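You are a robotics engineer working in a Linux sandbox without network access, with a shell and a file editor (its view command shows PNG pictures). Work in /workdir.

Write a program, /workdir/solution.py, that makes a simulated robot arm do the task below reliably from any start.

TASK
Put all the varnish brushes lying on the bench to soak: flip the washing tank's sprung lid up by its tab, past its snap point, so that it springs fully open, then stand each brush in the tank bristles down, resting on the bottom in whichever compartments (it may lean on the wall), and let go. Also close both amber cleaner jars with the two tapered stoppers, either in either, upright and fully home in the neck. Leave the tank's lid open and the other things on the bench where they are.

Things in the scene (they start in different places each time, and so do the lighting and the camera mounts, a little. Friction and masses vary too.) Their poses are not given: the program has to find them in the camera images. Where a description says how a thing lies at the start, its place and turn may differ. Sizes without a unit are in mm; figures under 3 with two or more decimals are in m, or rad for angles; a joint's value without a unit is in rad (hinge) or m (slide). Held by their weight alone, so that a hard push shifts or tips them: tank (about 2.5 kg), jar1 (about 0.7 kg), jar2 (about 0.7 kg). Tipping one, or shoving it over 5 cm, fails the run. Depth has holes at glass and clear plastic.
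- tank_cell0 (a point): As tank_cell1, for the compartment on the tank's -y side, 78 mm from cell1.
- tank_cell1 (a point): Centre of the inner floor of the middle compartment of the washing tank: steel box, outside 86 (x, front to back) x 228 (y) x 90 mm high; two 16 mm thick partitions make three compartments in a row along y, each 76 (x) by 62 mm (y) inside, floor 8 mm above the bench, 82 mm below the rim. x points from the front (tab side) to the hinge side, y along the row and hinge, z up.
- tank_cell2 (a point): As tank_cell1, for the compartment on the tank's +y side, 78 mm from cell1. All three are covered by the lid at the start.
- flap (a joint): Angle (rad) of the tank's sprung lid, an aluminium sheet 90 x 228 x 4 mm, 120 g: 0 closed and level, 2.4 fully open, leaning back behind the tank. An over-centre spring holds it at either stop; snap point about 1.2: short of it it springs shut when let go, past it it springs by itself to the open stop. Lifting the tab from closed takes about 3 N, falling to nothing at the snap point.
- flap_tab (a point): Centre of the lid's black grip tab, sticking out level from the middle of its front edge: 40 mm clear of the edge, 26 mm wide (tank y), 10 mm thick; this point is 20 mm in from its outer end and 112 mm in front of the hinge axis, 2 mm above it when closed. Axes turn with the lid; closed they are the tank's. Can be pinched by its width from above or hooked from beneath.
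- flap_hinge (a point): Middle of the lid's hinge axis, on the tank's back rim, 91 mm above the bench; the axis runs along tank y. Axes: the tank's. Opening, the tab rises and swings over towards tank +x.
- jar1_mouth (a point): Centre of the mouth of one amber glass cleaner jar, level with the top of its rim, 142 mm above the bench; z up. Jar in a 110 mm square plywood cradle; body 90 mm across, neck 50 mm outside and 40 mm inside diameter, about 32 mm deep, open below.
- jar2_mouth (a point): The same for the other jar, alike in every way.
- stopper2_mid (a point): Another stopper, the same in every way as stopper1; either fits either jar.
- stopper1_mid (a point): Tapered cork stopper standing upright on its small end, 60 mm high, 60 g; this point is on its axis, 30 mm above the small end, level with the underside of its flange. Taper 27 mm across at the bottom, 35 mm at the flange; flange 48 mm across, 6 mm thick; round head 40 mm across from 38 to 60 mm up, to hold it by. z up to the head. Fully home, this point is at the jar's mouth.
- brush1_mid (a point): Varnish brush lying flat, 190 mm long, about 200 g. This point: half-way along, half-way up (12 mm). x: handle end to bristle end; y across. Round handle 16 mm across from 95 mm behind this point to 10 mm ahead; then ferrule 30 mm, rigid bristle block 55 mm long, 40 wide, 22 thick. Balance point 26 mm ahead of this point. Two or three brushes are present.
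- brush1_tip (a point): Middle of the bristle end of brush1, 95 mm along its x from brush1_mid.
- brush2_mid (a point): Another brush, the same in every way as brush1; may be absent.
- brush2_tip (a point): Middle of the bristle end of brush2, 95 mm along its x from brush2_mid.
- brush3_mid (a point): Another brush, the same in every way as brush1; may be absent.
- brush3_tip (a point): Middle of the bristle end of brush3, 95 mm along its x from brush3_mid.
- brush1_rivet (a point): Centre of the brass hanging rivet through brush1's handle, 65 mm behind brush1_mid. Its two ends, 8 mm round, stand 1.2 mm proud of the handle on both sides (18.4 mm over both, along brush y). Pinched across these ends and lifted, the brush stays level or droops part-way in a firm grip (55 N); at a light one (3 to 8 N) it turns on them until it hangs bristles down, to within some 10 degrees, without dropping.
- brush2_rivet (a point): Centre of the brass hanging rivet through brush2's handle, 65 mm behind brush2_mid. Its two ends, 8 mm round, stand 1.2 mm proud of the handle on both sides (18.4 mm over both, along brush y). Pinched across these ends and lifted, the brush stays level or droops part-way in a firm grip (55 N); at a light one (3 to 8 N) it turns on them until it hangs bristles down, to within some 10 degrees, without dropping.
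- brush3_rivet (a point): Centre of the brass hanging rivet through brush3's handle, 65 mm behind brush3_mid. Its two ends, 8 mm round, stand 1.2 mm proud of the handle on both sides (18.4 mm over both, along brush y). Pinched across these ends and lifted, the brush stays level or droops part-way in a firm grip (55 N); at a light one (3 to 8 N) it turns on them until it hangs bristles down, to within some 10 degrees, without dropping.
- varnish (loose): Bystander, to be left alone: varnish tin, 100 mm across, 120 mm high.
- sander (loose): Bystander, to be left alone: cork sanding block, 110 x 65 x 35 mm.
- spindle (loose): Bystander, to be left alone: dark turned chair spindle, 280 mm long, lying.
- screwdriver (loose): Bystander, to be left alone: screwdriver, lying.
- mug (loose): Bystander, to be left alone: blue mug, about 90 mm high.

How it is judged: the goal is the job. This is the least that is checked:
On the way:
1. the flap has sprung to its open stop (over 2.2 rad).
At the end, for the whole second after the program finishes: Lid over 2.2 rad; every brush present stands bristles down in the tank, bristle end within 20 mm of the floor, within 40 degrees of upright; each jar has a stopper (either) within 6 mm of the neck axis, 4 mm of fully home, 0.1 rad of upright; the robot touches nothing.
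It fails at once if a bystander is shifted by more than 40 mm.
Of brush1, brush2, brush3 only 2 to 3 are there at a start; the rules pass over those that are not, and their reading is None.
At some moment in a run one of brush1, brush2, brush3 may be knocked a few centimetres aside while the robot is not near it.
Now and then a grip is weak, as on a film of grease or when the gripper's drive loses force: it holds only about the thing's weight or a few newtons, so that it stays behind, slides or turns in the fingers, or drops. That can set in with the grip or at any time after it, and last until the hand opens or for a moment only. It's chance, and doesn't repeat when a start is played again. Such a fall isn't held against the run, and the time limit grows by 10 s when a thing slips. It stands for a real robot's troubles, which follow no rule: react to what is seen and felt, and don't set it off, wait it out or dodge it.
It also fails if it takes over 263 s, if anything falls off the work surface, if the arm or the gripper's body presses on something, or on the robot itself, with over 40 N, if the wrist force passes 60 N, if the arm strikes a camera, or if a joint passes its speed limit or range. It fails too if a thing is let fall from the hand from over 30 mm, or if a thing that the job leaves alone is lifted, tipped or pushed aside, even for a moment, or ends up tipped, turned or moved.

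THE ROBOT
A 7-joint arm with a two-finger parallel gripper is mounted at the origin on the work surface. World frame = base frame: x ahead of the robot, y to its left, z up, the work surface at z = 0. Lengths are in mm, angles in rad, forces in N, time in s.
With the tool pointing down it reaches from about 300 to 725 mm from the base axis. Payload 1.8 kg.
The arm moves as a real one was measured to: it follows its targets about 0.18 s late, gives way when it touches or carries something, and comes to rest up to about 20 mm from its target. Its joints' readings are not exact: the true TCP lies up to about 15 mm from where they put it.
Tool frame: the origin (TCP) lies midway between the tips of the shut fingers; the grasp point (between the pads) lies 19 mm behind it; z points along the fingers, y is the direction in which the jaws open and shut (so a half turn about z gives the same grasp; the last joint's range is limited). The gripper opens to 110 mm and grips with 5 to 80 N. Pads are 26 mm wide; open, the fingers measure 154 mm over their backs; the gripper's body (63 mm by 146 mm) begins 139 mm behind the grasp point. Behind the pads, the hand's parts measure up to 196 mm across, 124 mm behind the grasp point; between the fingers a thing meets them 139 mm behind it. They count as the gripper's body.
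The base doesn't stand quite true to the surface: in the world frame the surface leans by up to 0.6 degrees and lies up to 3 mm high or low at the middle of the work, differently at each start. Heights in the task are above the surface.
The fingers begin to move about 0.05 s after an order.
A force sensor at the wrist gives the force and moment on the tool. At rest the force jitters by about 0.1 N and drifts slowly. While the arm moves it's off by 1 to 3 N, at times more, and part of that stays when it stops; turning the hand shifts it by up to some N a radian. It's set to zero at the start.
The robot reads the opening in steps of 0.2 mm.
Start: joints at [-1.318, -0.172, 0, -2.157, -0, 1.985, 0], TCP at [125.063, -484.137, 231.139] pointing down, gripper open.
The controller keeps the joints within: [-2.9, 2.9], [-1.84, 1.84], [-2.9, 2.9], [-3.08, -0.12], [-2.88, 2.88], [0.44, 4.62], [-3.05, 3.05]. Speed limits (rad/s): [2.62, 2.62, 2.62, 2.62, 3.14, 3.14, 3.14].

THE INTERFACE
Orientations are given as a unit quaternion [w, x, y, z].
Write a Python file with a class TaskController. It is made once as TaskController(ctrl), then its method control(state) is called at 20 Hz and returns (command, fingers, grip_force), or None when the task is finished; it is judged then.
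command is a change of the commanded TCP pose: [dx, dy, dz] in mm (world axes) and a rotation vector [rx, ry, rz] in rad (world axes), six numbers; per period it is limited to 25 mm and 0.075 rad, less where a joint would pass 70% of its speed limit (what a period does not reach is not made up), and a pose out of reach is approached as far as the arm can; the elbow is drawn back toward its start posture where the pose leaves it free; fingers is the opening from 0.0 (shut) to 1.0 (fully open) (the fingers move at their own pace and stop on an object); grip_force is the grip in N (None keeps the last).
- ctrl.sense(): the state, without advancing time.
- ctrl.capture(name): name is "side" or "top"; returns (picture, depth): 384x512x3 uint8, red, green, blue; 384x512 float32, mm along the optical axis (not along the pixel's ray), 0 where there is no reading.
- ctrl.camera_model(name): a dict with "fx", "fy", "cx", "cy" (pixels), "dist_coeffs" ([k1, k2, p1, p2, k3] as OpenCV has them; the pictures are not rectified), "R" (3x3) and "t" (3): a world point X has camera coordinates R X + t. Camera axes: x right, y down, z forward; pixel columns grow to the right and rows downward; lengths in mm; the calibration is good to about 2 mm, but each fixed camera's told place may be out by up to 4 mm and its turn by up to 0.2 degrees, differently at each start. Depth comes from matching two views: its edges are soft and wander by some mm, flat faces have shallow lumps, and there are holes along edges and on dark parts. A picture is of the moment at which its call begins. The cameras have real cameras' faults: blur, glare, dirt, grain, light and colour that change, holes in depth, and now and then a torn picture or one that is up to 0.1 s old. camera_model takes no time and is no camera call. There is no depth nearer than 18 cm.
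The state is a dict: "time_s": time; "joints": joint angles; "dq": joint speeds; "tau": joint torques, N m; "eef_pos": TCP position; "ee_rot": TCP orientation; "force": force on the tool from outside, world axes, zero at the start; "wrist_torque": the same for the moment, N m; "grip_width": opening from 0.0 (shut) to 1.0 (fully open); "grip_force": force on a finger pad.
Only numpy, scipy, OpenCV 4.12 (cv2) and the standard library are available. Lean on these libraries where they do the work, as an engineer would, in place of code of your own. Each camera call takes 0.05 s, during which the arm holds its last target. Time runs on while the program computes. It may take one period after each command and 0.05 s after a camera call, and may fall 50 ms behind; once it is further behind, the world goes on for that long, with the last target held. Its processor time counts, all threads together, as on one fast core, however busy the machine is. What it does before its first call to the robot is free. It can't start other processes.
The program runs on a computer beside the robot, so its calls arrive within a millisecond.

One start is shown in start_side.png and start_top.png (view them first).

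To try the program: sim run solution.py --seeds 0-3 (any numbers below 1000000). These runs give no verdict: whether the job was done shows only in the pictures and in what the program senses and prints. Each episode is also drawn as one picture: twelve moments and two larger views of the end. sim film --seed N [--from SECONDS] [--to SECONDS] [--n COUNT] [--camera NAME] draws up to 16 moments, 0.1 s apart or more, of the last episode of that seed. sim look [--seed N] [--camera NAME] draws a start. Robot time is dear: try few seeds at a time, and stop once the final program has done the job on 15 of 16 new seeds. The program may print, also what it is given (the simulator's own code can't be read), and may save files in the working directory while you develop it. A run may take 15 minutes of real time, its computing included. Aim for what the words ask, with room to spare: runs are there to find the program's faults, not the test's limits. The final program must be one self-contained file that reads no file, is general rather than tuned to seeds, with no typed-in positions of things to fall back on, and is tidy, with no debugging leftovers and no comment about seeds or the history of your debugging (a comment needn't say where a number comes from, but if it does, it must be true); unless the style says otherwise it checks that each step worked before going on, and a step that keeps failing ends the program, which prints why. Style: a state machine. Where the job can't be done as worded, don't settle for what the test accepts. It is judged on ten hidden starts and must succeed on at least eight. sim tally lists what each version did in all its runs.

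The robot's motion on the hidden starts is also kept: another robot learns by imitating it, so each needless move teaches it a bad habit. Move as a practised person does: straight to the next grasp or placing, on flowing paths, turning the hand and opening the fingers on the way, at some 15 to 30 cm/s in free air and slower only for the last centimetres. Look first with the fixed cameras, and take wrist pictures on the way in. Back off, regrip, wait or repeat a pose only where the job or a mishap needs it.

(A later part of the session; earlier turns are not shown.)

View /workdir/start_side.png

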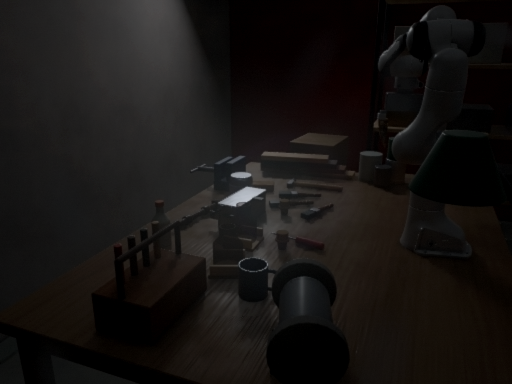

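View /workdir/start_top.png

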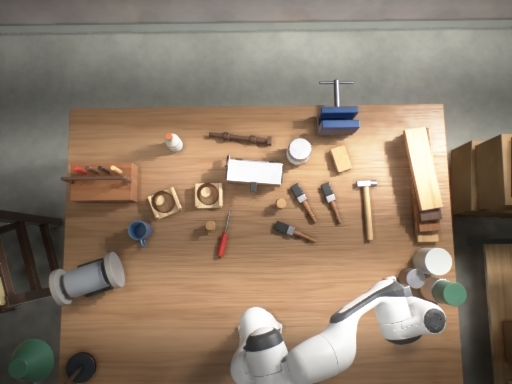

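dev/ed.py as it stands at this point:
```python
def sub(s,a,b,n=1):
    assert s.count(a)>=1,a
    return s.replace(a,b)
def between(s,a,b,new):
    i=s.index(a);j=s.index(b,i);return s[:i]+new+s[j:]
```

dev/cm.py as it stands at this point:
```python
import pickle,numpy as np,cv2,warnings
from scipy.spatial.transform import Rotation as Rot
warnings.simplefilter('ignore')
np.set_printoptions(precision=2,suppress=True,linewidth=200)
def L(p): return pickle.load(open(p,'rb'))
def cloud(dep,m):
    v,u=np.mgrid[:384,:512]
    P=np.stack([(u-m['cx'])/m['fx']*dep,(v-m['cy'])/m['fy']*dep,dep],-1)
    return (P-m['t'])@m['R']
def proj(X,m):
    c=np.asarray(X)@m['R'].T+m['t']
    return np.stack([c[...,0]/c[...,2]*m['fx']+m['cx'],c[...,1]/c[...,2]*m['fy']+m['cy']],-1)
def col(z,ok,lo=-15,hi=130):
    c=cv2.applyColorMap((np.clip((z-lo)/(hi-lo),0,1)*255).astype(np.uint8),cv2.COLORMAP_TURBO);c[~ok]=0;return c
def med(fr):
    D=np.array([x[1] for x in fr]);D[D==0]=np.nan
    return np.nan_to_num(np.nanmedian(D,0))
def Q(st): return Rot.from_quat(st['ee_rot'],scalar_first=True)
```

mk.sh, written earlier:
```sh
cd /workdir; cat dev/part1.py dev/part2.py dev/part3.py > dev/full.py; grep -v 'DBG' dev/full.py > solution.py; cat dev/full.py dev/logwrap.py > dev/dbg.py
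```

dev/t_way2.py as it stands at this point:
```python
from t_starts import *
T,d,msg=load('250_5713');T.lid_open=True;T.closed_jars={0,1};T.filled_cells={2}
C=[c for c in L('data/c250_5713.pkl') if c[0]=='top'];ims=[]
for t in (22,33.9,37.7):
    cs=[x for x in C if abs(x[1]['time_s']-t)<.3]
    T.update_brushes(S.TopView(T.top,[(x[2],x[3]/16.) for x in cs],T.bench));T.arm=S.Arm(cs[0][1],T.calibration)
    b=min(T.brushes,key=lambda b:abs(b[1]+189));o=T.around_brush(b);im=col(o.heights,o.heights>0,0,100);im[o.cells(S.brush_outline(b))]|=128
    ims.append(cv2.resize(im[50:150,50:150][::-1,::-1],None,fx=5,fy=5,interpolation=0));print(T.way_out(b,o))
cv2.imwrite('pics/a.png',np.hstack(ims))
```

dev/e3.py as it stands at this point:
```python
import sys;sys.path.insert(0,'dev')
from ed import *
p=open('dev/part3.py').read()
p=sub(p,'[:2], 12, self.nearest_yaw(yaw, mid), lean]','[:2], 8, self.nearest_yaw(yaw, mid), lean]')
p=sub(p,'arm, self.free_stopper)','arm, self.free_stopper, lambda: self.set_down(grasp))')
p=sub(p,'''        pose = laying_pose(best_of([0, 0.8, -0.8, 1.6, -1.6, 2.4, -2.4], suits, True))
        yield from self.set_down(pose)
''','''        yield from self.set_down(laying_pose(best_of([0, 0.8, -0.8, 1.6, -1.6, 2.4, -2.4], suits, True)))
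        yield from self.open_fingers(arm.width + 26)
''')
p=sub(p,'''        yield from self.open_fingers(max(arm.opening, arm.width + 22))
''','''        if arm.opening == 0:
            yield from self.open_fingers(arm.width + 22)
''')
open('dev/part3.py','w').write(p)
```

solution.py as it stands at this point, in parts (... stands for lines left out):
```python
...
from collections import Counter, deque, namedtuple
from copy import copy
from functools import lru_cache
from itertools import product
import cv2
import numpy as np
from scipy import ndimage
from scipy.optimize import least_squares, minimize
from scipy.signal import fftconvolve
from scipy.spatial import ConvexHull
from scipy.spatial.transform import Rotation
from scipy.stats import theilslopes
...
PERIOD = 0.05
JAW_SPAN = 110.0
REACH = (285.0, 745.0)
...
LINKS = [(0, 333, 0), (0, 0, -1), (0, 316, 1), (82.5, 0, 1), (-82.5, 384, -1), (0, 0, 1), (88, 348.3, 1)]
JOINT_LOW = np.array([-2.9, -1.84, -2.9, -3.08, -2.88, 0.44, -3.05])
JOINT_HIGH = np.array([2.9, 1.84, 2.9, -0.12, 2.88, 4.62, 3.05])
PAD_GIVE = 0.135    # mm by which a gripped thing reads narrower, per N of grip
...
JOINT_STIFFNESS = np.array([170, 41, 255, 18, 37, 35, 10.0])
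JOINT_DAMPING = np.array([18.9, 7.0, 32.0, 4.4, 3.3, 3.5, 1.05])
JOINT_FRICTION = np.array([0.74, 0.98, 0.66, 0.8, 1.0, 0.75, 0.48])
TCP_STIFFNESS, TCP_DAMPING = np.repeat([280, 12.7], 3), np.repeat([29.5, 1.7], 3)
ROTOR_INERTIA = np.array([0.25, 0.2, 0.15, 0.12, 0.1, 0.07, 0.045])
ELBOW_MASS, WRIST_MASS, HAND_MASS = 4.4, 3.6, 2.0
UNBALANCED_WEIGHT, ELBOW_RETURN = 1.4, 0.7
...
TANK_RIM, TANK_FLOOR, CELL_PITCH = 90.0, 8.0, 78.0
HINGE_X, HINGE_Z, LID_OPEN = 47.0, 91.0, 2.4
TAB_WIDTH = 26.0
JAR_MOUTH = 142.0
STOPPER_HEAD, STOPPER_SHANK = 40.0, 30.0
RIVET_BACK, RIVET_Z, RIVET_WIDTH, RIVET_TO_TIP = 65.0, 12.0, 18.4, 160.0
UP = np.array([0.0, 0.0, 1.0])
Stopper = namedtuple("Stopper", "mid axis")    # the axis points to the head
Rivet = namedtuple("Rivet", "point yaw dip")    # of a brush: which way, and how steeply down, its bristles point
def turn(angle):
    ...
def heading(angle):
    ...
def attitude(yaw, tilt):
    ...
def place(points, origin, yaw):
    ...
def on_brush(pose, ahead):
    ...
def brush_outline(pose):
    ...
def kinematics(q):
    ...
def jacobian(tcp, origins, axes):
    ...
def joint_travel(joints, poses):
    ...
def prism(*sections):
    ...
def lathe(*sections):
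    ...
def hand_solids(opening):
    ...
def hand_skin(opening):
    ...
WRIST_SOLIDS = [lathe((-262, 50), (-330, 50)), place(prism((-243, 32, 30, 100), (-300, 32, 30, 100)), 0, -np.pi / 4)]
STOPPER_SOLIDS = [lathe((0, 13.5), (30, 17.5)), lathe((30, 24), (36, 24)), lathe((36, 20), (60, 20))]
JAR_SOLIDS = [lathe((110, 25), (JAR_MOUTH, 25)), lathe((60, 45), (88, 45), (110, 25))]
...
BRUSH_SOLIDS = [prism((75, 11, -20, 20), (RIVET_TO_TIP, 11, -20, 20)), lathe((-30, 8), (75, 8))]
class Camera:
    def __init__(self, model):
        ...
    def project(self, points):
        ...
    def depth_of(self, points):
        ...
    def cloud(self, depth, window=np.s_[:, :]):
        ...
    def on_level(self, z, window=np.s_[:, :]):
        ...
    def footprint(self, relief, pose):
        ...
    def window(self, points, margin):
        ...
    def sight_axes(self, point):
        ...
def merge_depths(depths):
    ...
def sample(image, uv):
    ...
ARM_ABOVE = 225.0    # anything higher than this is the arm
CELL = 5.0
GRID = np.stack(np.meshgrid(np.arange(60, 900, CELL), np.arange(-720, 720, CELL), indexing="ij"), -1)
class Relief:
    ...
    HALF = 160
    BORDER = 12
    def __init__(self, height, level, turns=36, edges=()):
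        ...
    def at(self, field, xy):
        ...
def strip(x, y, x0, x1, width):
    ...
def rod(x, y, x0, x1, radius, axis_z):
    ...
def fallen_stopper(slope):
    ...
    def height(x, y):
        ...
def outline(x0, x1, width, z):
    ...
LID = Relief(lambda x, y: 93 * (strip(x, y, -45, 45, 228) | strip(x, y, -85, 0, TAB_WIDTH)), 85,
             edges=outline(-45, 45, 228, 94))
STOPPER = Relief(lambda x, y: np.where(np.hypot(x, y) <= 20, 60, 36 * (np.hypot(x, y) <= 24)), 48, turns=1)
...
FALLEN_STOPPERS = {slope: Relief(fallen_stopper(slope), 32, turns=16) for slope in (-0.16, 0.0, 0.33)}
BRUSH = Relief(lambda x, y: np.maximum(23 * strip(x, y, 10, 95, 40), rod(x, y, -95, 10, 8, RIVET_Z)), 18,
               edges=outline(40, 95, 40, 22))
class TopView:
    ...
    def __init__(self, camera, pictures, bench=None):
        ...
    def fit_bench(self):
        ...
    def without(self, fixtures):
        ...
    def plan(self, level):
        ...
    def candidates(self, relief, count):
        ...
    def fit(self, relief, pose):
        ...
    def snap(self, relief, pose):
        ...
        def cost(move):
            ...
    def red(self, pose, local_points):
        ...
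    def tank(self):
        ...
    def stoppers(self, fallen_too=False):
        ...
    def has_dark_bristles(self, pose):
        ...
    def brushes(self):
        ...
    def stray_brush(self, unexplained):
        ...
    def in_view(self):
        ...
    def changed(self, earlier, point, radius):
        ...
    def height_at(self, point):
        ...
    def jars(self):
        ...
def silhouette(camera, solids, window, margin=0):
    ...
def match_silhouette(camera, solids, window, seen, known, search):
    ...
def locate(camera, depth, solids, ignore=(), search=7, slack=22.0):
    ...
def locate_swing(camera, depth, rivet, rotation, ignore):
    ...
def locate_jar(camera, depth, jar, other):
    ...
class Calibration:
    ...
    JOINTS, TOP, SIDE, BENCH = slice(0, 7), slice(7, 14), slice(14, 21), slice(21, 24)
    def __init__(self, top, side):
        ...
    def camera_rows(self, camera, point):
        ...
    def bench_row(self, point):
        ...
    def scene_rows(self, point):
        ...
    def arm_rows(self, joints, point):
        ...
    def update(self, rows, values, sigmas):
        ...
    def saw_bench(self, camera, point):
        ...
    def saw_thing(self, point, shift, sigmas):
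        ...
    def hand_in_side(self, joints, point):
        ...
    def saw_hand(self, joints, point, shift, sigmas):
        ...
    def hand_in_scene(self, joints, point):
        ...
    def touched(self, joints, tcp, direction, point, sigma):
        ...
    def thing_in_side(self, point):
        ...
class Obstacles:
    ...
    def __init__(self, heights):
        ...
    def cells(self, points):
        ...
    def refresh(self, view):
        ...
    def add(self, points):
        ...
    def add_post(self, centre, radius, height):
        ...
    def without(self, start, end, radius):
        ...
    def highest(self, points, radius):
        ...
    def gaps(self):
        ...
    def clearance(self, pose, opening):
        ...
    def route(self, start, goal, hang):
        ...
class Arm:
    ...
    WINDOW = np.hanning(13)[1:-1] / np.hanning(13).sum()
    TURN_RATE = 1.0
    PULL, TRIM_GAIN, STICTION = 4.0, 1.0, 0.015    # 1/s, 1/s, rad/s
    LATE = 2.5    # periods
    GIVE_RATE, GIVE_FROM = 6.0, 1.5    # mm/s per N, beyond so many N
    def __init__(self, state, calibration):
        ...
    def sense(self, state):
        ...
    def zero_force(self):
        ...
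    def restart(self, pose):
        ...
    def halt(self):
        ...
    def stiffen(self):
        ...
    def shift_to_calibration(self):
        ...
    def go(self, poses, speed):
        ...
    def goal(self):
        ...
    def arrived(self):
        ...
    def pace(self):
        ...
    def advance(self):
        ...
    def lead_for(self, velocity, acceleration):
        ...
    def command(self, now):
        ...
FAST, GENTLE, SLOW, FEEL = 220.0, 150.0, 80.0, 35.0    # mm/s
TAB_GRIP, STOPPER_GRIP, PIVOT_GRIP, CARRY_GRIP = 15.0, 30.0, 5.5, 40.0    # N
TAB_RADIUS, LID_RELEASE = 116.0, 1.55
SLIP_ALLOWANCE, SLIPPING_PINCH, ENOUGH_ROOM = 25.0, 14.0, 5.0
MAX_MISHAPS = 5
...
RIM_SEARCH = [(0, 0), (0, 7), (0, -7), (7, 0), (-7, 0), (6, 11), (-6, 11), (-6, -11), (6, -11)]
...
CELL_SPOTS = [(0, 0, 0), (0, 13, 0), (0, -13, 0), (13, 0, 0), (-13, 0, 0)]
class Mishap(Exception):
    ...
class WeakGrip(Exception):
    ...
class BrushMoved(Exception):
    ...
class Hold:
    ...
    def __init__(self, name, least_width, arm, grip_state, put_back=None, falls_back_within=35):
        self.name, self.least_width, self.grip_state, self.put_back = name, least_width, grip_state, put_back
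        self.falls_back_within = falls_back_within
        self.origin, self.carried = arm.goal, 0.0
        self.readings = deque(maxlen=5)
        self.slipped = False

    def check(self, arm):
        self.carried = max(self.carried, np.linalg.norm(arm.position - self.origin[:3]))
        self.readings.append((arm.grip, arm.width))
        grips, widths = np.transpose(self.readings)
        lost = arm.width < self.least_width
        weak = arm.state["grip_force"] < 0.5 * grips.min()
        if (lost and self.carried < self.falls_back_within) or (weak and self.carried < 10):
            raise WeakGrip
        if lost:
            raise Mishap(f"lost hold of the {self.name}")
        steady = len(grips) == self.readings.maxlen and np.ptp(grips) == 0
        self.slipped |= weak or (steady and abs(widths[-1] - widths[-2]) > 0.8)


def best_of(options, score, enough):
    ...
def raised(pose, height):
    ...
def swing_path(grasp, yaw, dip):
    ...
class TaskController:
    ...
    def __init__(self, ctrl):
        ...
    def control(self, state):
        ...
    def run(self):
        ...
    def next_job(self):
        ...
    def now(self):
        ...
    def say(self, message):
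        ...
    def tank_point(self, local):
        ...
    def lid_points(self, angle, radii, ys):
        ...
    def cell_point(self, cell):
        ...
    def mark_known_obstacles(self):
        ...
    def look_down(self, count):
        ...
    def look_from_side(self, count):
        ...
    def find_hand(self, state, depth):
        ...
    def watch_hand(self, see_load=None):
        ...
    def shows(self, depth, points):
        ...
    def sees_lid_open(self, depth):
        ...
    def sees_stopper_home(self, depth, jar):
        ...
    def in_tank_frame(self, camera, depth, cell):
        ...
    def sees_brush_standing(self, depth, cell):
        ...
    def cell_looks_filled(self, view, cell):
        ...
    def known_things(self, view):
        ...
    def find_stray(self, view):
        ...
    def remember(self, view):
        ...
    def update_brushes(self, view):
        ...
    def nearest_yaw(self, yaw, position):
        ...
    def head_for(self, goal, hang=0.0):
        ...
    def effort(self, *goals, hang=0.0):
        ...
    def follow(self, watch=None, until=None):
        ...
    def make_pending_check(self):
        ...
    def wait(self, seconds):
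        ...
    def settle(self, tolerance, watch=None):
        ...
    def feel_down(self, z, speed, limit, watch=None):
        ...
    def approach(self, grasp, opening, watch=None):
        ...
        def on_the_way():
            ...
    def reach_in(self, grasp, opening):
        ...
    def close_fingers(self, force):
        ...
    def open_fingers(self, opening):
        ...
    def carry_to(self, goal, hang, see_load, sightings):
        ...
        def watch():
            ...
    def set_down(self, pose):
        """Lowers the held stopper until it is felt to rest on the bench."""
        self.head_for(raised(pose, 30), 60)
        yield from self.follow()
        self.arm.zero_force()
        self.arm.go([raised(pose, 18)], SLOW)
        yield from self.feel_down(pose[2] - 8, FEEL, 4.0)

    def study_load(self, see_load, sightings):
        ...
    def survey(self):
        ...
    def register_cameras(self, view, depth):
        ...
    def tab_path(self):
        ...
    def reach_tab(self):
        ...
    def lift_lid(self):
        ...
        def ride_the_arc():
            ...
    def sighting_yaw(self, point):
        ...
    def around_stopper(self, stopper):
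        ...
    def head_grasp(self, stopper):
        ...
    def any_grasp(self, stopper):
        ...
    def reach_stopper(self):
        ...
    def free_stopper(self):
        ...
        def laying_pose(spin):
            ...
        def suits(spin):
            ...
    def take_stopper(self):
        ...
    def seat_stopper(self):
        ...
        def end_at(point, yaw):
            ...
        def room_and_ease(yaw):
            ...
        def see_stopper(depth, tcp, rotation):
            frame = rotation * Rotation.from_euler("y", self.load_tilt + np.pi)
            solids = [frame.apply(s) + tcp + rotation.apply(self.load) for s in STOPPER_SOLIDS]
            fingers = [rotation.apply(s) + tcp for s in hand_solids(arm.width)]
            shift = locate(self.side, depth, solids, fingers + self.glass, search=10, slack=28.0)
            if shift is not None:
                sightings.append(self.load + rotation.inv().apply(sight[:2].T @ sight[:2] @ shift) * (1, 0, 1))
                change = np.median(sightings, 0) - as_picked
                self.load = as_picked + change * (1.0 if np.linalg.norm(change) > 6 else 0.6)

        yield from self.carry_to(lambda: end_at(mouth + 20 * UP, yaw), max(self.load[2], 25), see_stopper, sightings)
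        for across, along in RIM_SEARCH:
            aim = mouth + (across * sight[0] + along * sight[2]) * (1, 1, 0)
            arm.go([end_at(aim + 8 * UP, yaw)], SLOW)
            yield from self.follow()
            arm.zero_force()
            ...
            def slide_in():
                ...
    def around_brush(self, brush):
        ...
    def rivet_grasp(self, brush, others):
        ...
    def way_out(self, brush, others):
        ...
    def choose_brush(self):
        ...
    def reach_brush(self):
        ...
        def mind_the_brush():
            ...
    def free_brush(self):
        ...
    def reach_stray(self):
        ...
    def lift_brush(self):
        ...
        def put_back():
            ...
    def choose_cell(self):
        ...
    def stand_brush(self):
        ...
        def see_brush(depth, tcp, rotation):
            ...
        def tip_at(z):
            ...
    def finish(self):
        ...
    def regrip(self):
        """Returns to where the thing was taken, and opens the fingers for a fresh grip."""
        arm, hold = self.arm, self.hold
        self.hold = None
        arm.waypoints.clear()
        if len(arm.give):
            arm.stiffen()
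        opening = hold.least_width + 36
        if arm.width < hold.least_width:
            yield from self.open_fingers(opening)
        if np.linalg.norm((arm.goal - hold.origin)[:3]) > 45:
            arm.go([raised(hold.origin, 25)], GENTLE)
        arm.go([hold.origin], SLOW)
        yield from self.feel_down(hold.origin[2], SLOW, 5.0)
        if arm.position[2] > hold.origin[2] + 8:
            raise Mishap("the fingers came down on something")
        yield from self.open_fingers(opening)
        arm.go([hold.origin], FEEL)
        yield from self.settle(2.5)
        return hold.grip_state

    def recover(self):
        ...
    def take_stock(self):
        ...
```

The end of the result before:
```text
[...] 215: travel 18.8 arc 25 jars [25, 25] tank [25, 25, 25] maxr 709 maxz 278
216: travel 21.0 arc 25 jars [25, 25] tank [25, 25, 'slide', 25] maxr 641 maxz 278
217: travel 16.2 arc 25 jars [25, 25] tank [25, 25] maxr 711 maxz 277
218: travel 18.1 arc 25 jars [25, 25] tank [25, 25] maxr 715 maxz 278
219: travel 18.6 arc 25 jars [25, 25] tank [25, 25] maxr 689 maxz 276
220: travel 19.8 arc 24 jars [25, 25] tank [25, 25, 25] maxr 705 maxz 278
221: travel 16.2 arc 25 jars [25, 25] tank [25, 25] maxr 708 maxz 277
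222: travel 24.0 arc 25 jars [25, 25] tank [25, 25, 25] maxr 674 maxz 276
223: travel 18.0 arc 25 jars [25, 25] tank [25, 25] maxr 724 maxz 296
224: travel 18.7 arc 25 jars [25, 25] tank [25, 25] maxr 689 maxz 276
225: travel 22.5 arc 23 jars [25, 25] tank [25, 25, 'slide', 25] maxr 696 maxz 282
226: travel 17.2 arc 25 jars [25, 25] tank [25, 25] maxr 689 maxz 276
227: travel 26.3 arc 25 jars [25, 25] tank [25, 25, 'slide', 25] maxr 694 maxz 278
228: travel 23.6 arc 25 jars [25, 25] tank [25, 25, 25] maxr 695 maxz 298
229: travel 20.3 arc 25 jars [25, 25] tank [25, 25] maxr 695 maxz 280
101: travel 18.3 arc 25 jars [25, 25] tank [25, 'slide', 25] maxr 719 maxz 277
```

```bash
cd /workdir && sim run solution.py --seeds 110-113 2>&1 | cut -c1-200; sim tally | tail -1
```

```text
seed 110: ran (43.96 s, 0.66 s of it while the program computed)
  peaks (forces smoothed over 0.04 s; joint_speed as a share of its limit): {'wrist_N': 8.63, 'joint_speed': 0.35}
  printed:
      0.06 s  found 1 tank, 2 jars, 2 stoppers, 2 brushes
      7.27 s  lid open
     14.27 s  stopper seated
     20.27 s  stopper seated
     30.70 s  brush standing
     41.40 s  brush standing
     42.51 s  done: lid open, 2 jars closed, 2 brushes in the tank
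seed 111: ran (52.97 s, 0.87 s of it while the program computed)
  peaks (forces smoothed over 0.04 s; joint_speed as a share of its limit): {'wrist_N': 23.21, 'joint_speed': 0.42}
  printed:
      0.07 s  found 1 tank, 2 jars, 2 stoppers, 2 brushes
      7.24 s  lid open
     13.04 s  stopper seated
     21.49 s  stopper seated
     26.39 s  lift_brush: weak grip on the brush
     26.79 s  regrip: the fingers came down on something
     29.64 s  lid open, 2 jars closed, 0 brushes standing; to pick up: 0 stoppers, 2 brushes
     39.85 s  brush standing
     50.42 s  brush standing
     51.52 s  done: lid open, 2 jars closed, 2 brushes in the tank
seed 112: ran (58.17 s, 0.72 s of it while the program computed)
  peaks (forces smoothed over 0.04 s; joint_speed as a share of its limit): {'wrist_N': 9.61, 'joint_speed': 0.43}
  printed:
      0.05 s  found 1 tank, 2 jars, 2 stoppers, 3 brushes
      8.19 s  lid open
     14.99 s  stopper seated
     23.59 s  stopper seated
     33.88 s  brush standing
     44.88 s  brush standing
     55.65 s  brush standing
     56.72 s  done: lid open, 2 jars closed, 3 brushes in the tank
seed 113: ran (52.02 s, 1.07 s of it while the program computed)
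  peaks (forces smoothed over 0.04 s; joint_speed as a share of its limit): {'wrist_N': 9.82, 'joint_speed': 0.42}
  printed:
      0.07 s  found 1 tank, 2 jars, 2 stoppers, 3 brushes
      7.47 s  lid open
     13.47 s  stopper seated
     20.52 s  stopper seated
     29.74 s  brush standing
     40.05 s  brush standing
     49.44 s  brush standing
     50.57 s  done: lid open, 2 jars closed, 3 brushes in the tank
seed 110 drawn, picture: /workdir/pics/film_71_110.png
seed 111 drawn, picture: /workdir/pics/film_71_111.png
seed 112 drawn, picture: /workdir/pics/film_71_112.png
seed 113 drawn, picture: /workdir/pics/film_71_113.png
4 run
version 13, solution.py as it stands: 4 runs, on seeds 110-113; peak wrist force 23 N, highest fall 0 mm, largest shift of a thing to be left alone 0 mm
```

```bash
cd /workdir && cat > dev/ends.py <<'E'
import cv2,sys,glob,numpy as np,os
ims=[]
for s in sys.argv[1:]:
    im=cv2.imread(max(glob.glob('pics/film_*_%s.png'%s),key=os.path.getmtime))[675:]
    a=cv2.resize(im[150:330,740:1000],None,fx=2.6,fy=2.6,interpolation=2);b=cv2.resize(im[130:340,130:480],(676,405),interpolation=2)
    x=np.vstack([a,b]);cv2.putText(x,s,(5,25),0,.9,(0,255,255),2);ims.append(x)
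cv2.imwrite('pics/a.png',np.vstack([np.hstack(ims[:2]),np.hstack(ims[2:])]))
E
python dev/ends.py 110 111 112 113; sim film --seed 111 --from 25.5 --to 27.2 --n 12 --camera side
```

View /workdir/pics/a.png

```text
picture: /workdir/pics/part_2_111.png
```

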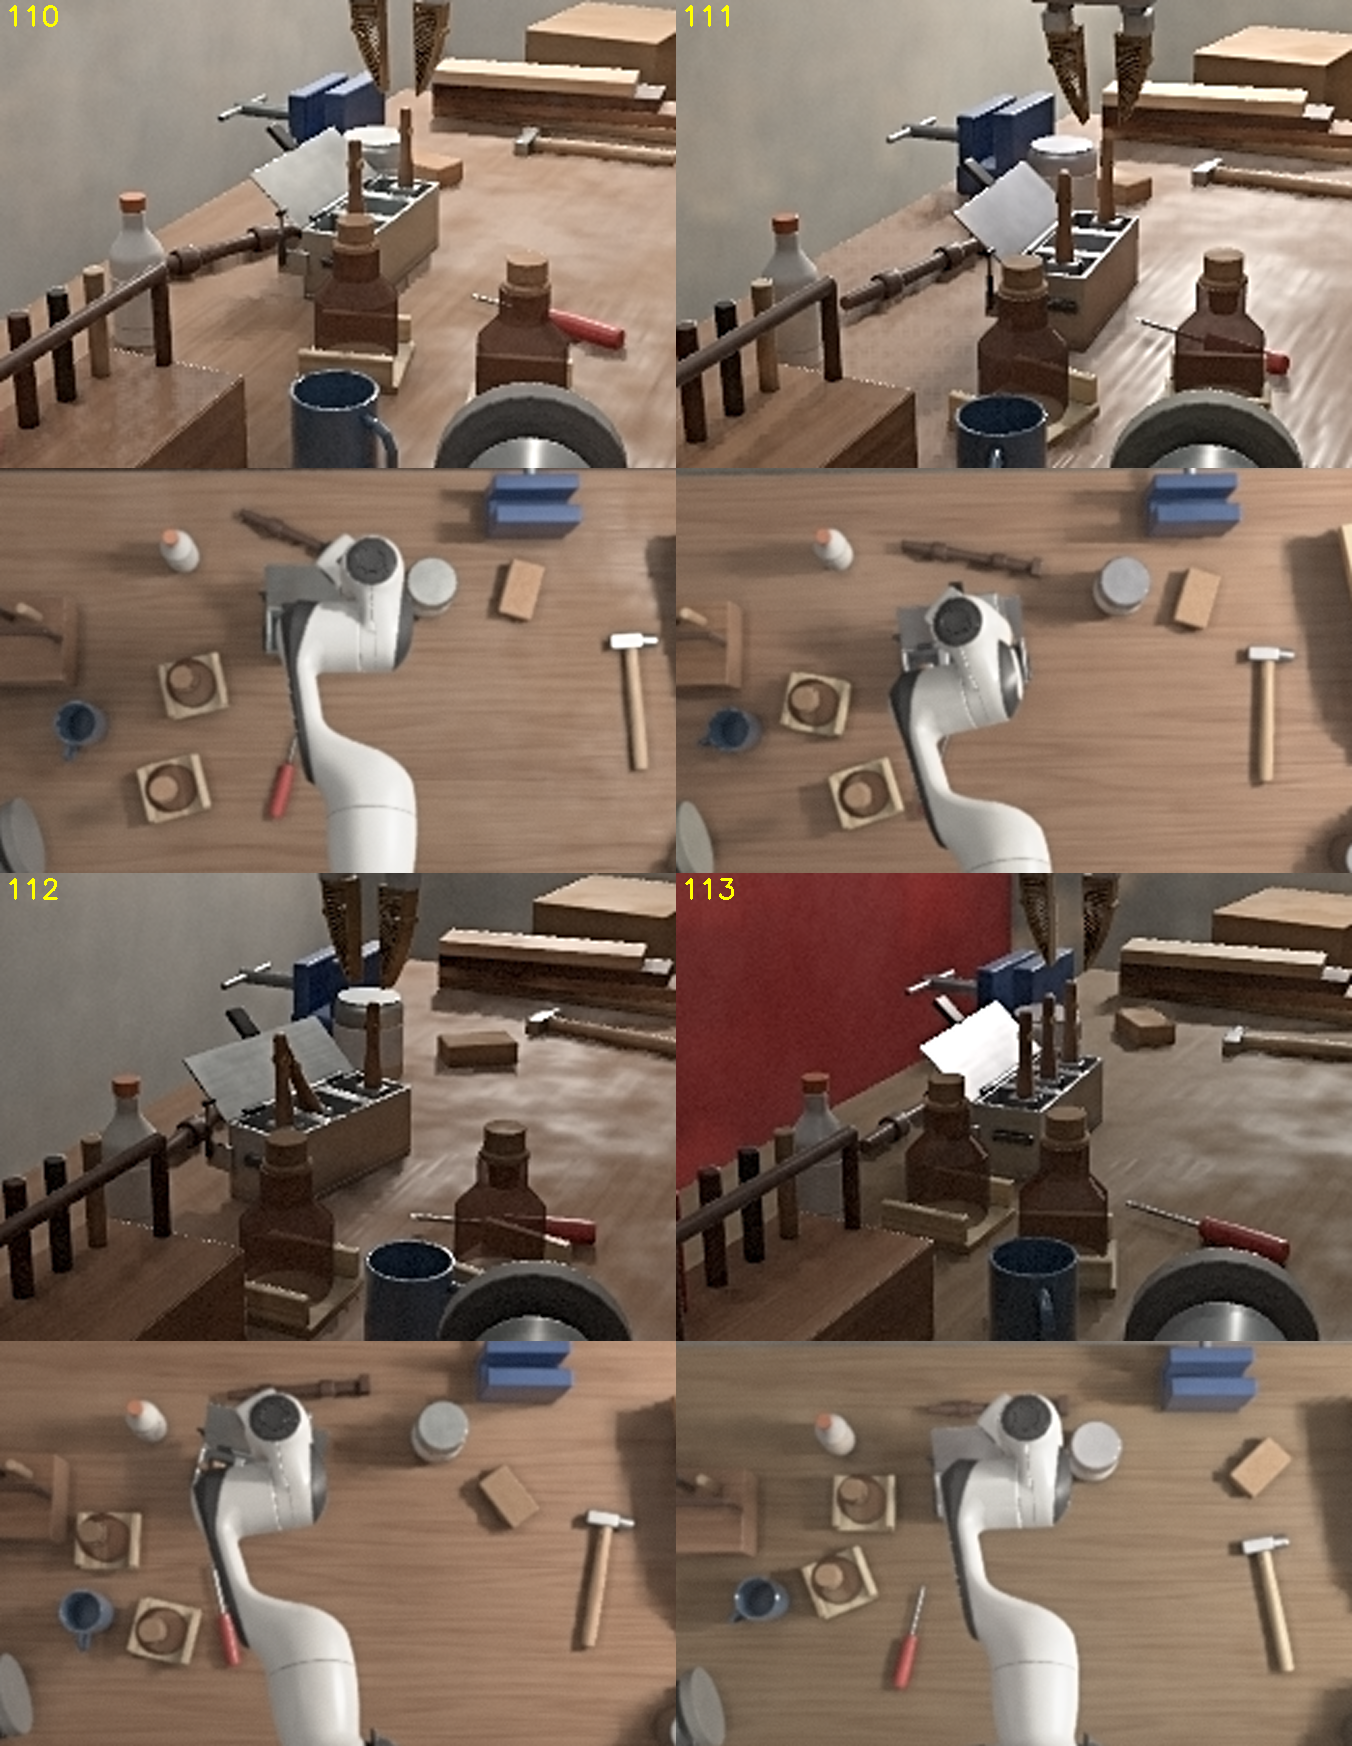

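```bash
cd /workdir && python - <<'E'
import sys;sys.path.insert(0,'dev')
from ed import *
p=open('dev/part3.py').read()
p=sub(p,'''        self.slipped = False
''','''        self.slipped = self.lost = False
''')
p=sub(p,'        lost = arm.width < self.least_width','        self.lost = arm.width < self.least_width')
p=sub(p,'if (lost and self.carried','if (self.lost and self.carried')
p=sub(p,'        if lost:\n','        if self.lost:\n')
p=sub(p,'''            yield from self.follow()
            raise WeakGrip
''','''            yield from self.follow(until=lambda: arm.position[2] < start[2] + 25 or arm.arrived)
            self.hold.lost = True
            raise WeakGrip
''')
p=sub(p,'''        if arm.width < hold.least_width:
            yield from self.open_fingers(opening)
''','''
        def open_if_empty():
            if arm.width < hold.least_width:
                arm.opening = opening

        if hold.lost:
            yield from self.open_fingers(opening)
''')
p=sub(p,'feel_down(hold.origin[2], SLOW, 5.0)','feel_down(hold.origin[2], SLOW, 5.0, open_if_empty)')
open('dev/part3.py','w').write(p)
E
sh dev/mk.sh; sed -n '/def regrip/,/def recover/p' solution.py; sim run solution.py --seeds 120-123 2>&1 | cut -c1-200; sim tally | tail -1;  python dev/ends.py 120 121 122 123
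```

View /workdir/pics/a.png

```text
    def regrip(self):
        """Returns to where the thing was taken, and opens the fingers for a fresh grip."""
        arm, hold = self.arm, self.hold
        self.hold = None
        arm.waypoints.clear()
        if len(arm.give):
            arm.stiffen()
        opening = hold.least_width + 36

        def open_if_empty():
            if arm.width < hold.least_width:
                arm.opening = opening

        if hold.lost:
            yield from self.open_fingers(opening)
        if np.linalg.norm((arm.goal - hold.origin)[:3]) > 45:
            arm.go([raised(hold.origin, 25)], GENTLE)
        arm.go([hold.origin], SLOW)
        yield from self.feel_down(hold.origin[2], SLOW, 5.0, open_if_empty)
        if arm.position[2] > hold.origin[2] + 8:
            raise Mishap("the fingers came down on something")
        yield from self.open_fingers(opening)
        arm.go([hold.origin], FEEL)
        yield from self.settle(2.5)
        return hold.grip_state

    def recover(self):
seed 120: ran (55.78 s, 0.73 s of it while the program computed)
  peaks (forces smoothed over 0.04 s; joint_speed as a share of its limit): {'wrist_N': 11.51, 'joint_speed': 0.48}
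  printed:
      0.06 s  found 1 tank, 2 jars, 2 stoppers, 3 brushes
      6.98 s  lid open
      9.43 s  seat_stopper: weak grip on the stopper
     14.58 s  stopper seated
     19.18 s  the stopper slid in the fingers
     23.78 s  stopper seated
     34.03 s  brush standing
     43.28 s  brush standing
     53.26 s  brush standing
     54.33 s  done: lid open, 2 jars closed, 3 brushes in the tank
seed 121: ran (45.86 s, 1.01 s of it while the program computed)
  peaks (forces smoothed over 0.04 s; joint_speed as a share of its limit): {'wrist_N': 9.57, 'joint_speed': 0.48}
  printed:
      0.07 s  found 1 tank, 2 jars, 2 stoppers, 2 brushes
      7.28 s  lid open
     13.68 s  stopper seated
     21.78 s  stopper seated
     31.95 s  brush standing
     33.27 s  a brush has been moved
     43.27 s  brush standing
     44.41 s  done: lid open, 2 jars closed, 2 brushes in the tank
seed 122: ran (45.68 s, 0.82 s of it while the program computed)
  peaks (forces smoothed over 0.04 s; joint_speed as a share of its limit): {'wrist_N': 7.62, 'joint_speed': 0.36}
  printed:
      0.06 s  found 1 tank, 2 jars, 2 stoppers, 2 brushes
      7.23 s  lid open
      9.68 s  seat_stopper: weak grip on the stopper
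     10.98 s  seat_stopper: weak grip on the stopper
     16.13 s  stopper seated
     22.43 s  stopper seated
     32.72 s  brush standing
     43.09 s  brush standing
     44.23 s  done: lid open, 2 jars closed, 2 brushes in the tank
seed 123: ran (52.46 s, 0.71 s of it while the program computed)
  peaks (forces smoothed over 0.04 s; joint_speed as a share of its limit): {'wrist_N': 8.57, 'joint_speed': 0.44}
  printed:
      0.07 s  found 1 tank, 2 jars, 2 stoppers, 3 brushes
      7.27 s  lid open
      9.92 s  seat_stopper: weak grip on the stopper
     15.37 s  stopper seated
     21.57 s  stopper seated
     30.48 s  brush standing
     40.20 s  brush standing
     50.01 s  brush standing
     51.01 s  done: lid open, 2 jars closed, 3 brushes in the tank
seed 120 drawn, picture: /workdir/pics/film_75_120.png
seed 121 drawn, picture: /workdir/pics/film_75_121.png
seed 122 drawn, picture: /workdir/pics/film_75_122.png
seed 123 drawn, picture: /workdir/pics/film_75_123.png
4 run
version 14, solution.py as it stands: 4 runs, on seeds 120-123; peak wrist force 12 N, highest fall 1 mm, largest shift of a thing to be left alone 0 mm
```

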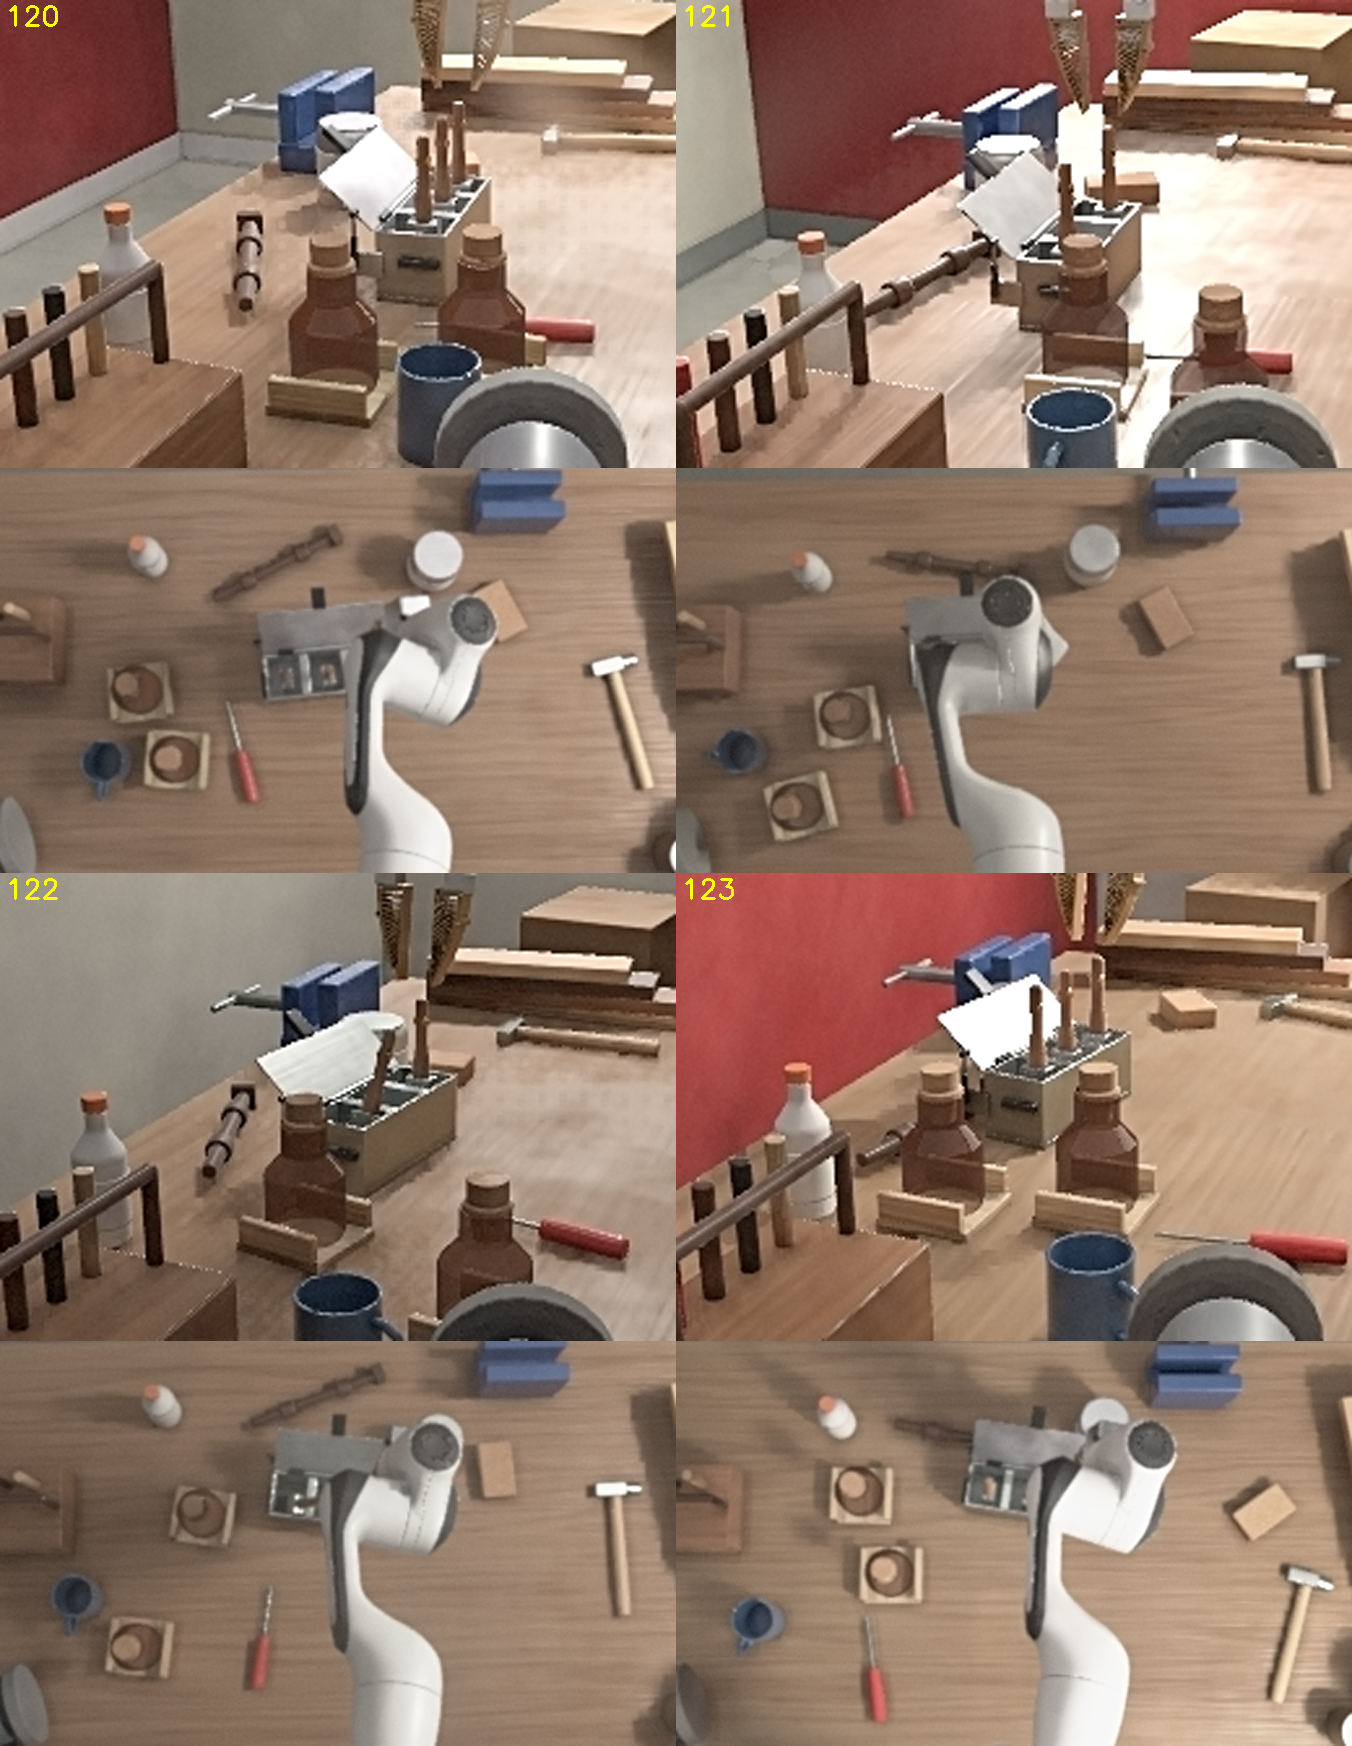

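```bash
cd /workdir && python - <<'E'
import sys,glob;sys.path.insert(0,'dev')
from cm import *
for f in sorted(glob.glob('data/r*.pkl')):
  r=L(f)['log']
  for i in range(1,len(r)-14):
    if r[i]['op']==0 and r[i-1]['op']>0 and r[i]['grip']>=30:
        print(f[6:-4],'%5.1f'%r[i]['st']['time_s'],'op',[round(x['op'],1) for x in r[i-3:i]],' '.join('%2.0f'%x['st']['grip_force'] for x in r[i-5:i+12]))
E
```

```text
170_6000   9.8 op [18, 12, 6]  0  1 32 32 32 32 32 32 32 32 32 32 32 32 32 32 32
170_6000  18.0 op [18, 12, 6]  0  6 33 33 33 33 33 33 33 33 33 33 33 33 33 33 33
203_5973  18.8 op [17, 10, 3]  0  0 31 31 31 31 31 31 31 31 31 31 31 31 31 31 31
203_5973  31.0 op [17, 10, 3]  0  0 30 30 30 30 30 30 30 30 30 30 30 30 30 30 30
203_5973  38.3 op [38, 31, 24]  2  3 30 30 30 30 30 30 30 30 30 30 30 30 30 30 30
203_5973  49.7 op [17, 10, 3]  0 15 29 29 29 29 29 29 29 29 29 29 29 29 29 29 29
21_6047   9.6 op [17, 10, 3]  0  0 32 33 33 33 33 33 33 33 33 33 33 33 33 33 33
21_6047  18.4 op [17, 10, 3]  0  0 32 33 33 33 33 33 33 33 33 33 33 33 33 33 33
239_6028  10.2 op [17, 10, 3]  0  0 30 30 30 30 30 30 30 30 30 30 30 30 30 30 30
239_6028  18.0 op [17, 10, 3]  0  0 33 33 33 33 33 33 33 33 33 33 33 33 33 33 33
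246_5893  10.0 op [17, 10, 3]  0  0 30 30 30 30 30 30 30 30 30 30 30 30 30 30 30
246_5893  16.9 op [17, 10, 3]  0  0 30 30 30 30 30 30 30 30 30 30 30 30 30 30 30
246_5893  24.7 op [17, 10, 3]  0 15 30 30 30 30 30 30 30 30 30 30 30 30 30 30 30
250_5713   9.5 op [17, 10, 3]  0  0 31 31 31 31 31 31 31 31 31 31 31 31 31 31 31
250_5713  17.3 op [17, 10, 3]  0  0 31 31 31 31 31 31 31 31 31 31 31 31 31 31 31
250_5713  42.9 op [15, 8, 1]  0  1 40 40 40 12  5  5  0  0 40 40 40 40 40 40 40
250_5713  43.3 op [17, 10, 3]  0  0 40 40 40 40 40 40 40 40 40 40 40 40 40 40 40
250_5713  55.9 op [18, 11, 4]  4  3  0  0  0  2 40 40 40 40 40 40 40 40 40 40 40
258_5800  10.5 op [17, 10, 3]  0  0 30 30 30 30 10  6  5  5  5  5  5  5  5  0  0
258_5800  18.3 op [17, 10, 3]  0  0 28 30 30 30 30 30 30 30 30 30 30 30 30 30 30
258_5800  26.6 op [17, 10, 3]  0  0 29 30 30 30 30 30 30 30 30 30 30 30 30 30 30
316_5762   9.8 op [17, 10, 3]  0  0 32 32 32 32 32 32 32 32 32 32 32 32 32 32 32
316_5762  17.5 op [17, 10, 3]  0  1 33 34 34 25  6  4  4  4  3  4 30 30 30 30 30
316_5762  18.8 op [18.0, 11.0, 4.0]  0  1 21 33 33 33 33 33 33 33 33 33 33 33 33 33 33
316_5762  38.9 op [15, 8, 1]  0  0 40 40 40 40 40 40 40 40 40 40 40 40 40 40 40
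349_6060  18.9 op [17, 10, 3]  0  0 33 33 33 33 33 33 33 33 33 33 33 33 33 33 33
349_6060  27.0 op [17, 10, 3]  0  0 32 32 32 32 32 32 32 32 32 32 32 32 32 32 32
39_6035   9.5 op [17, 10, 3]  0  0 31 31 31 31 31 31 31 31 31 31 31 31 31 31 31
39_6035  17.5 op [17, 10, 3]  0  0 30 30 30 30 12  2  1  1  1 30 30 30 30 30 30
400_5975  10.0 op [17, 10, 3]  0  0 30 30 30 30 30 30 30 30 30 30 30 30 30 30 30
400_5975  16.7 op [17, 10, 3]  0  0 31 31 31 31 31 31 31 31 31 31 31 31 31 31 31
79_5975  18.7 op [17, 10, 3]  0  0 31 31 31 31 31 31 31 31 31 31 31 31 31 31 31
79_5975  30.1 op [17, 10, 3]  0  0 30 30 30 30 30 30 30 30 30 30 30 30 30 30 30
79_5975  38.3 op [19, 12, 5]  0  0  0  1 30 30 30 30 30 30 30 30 30 30 30 30 30
79_5975  49.8 op [17, 10, 3]  0 12 30 29 29 29 29 29 29 29 29 29 29 29 29 29 29
```

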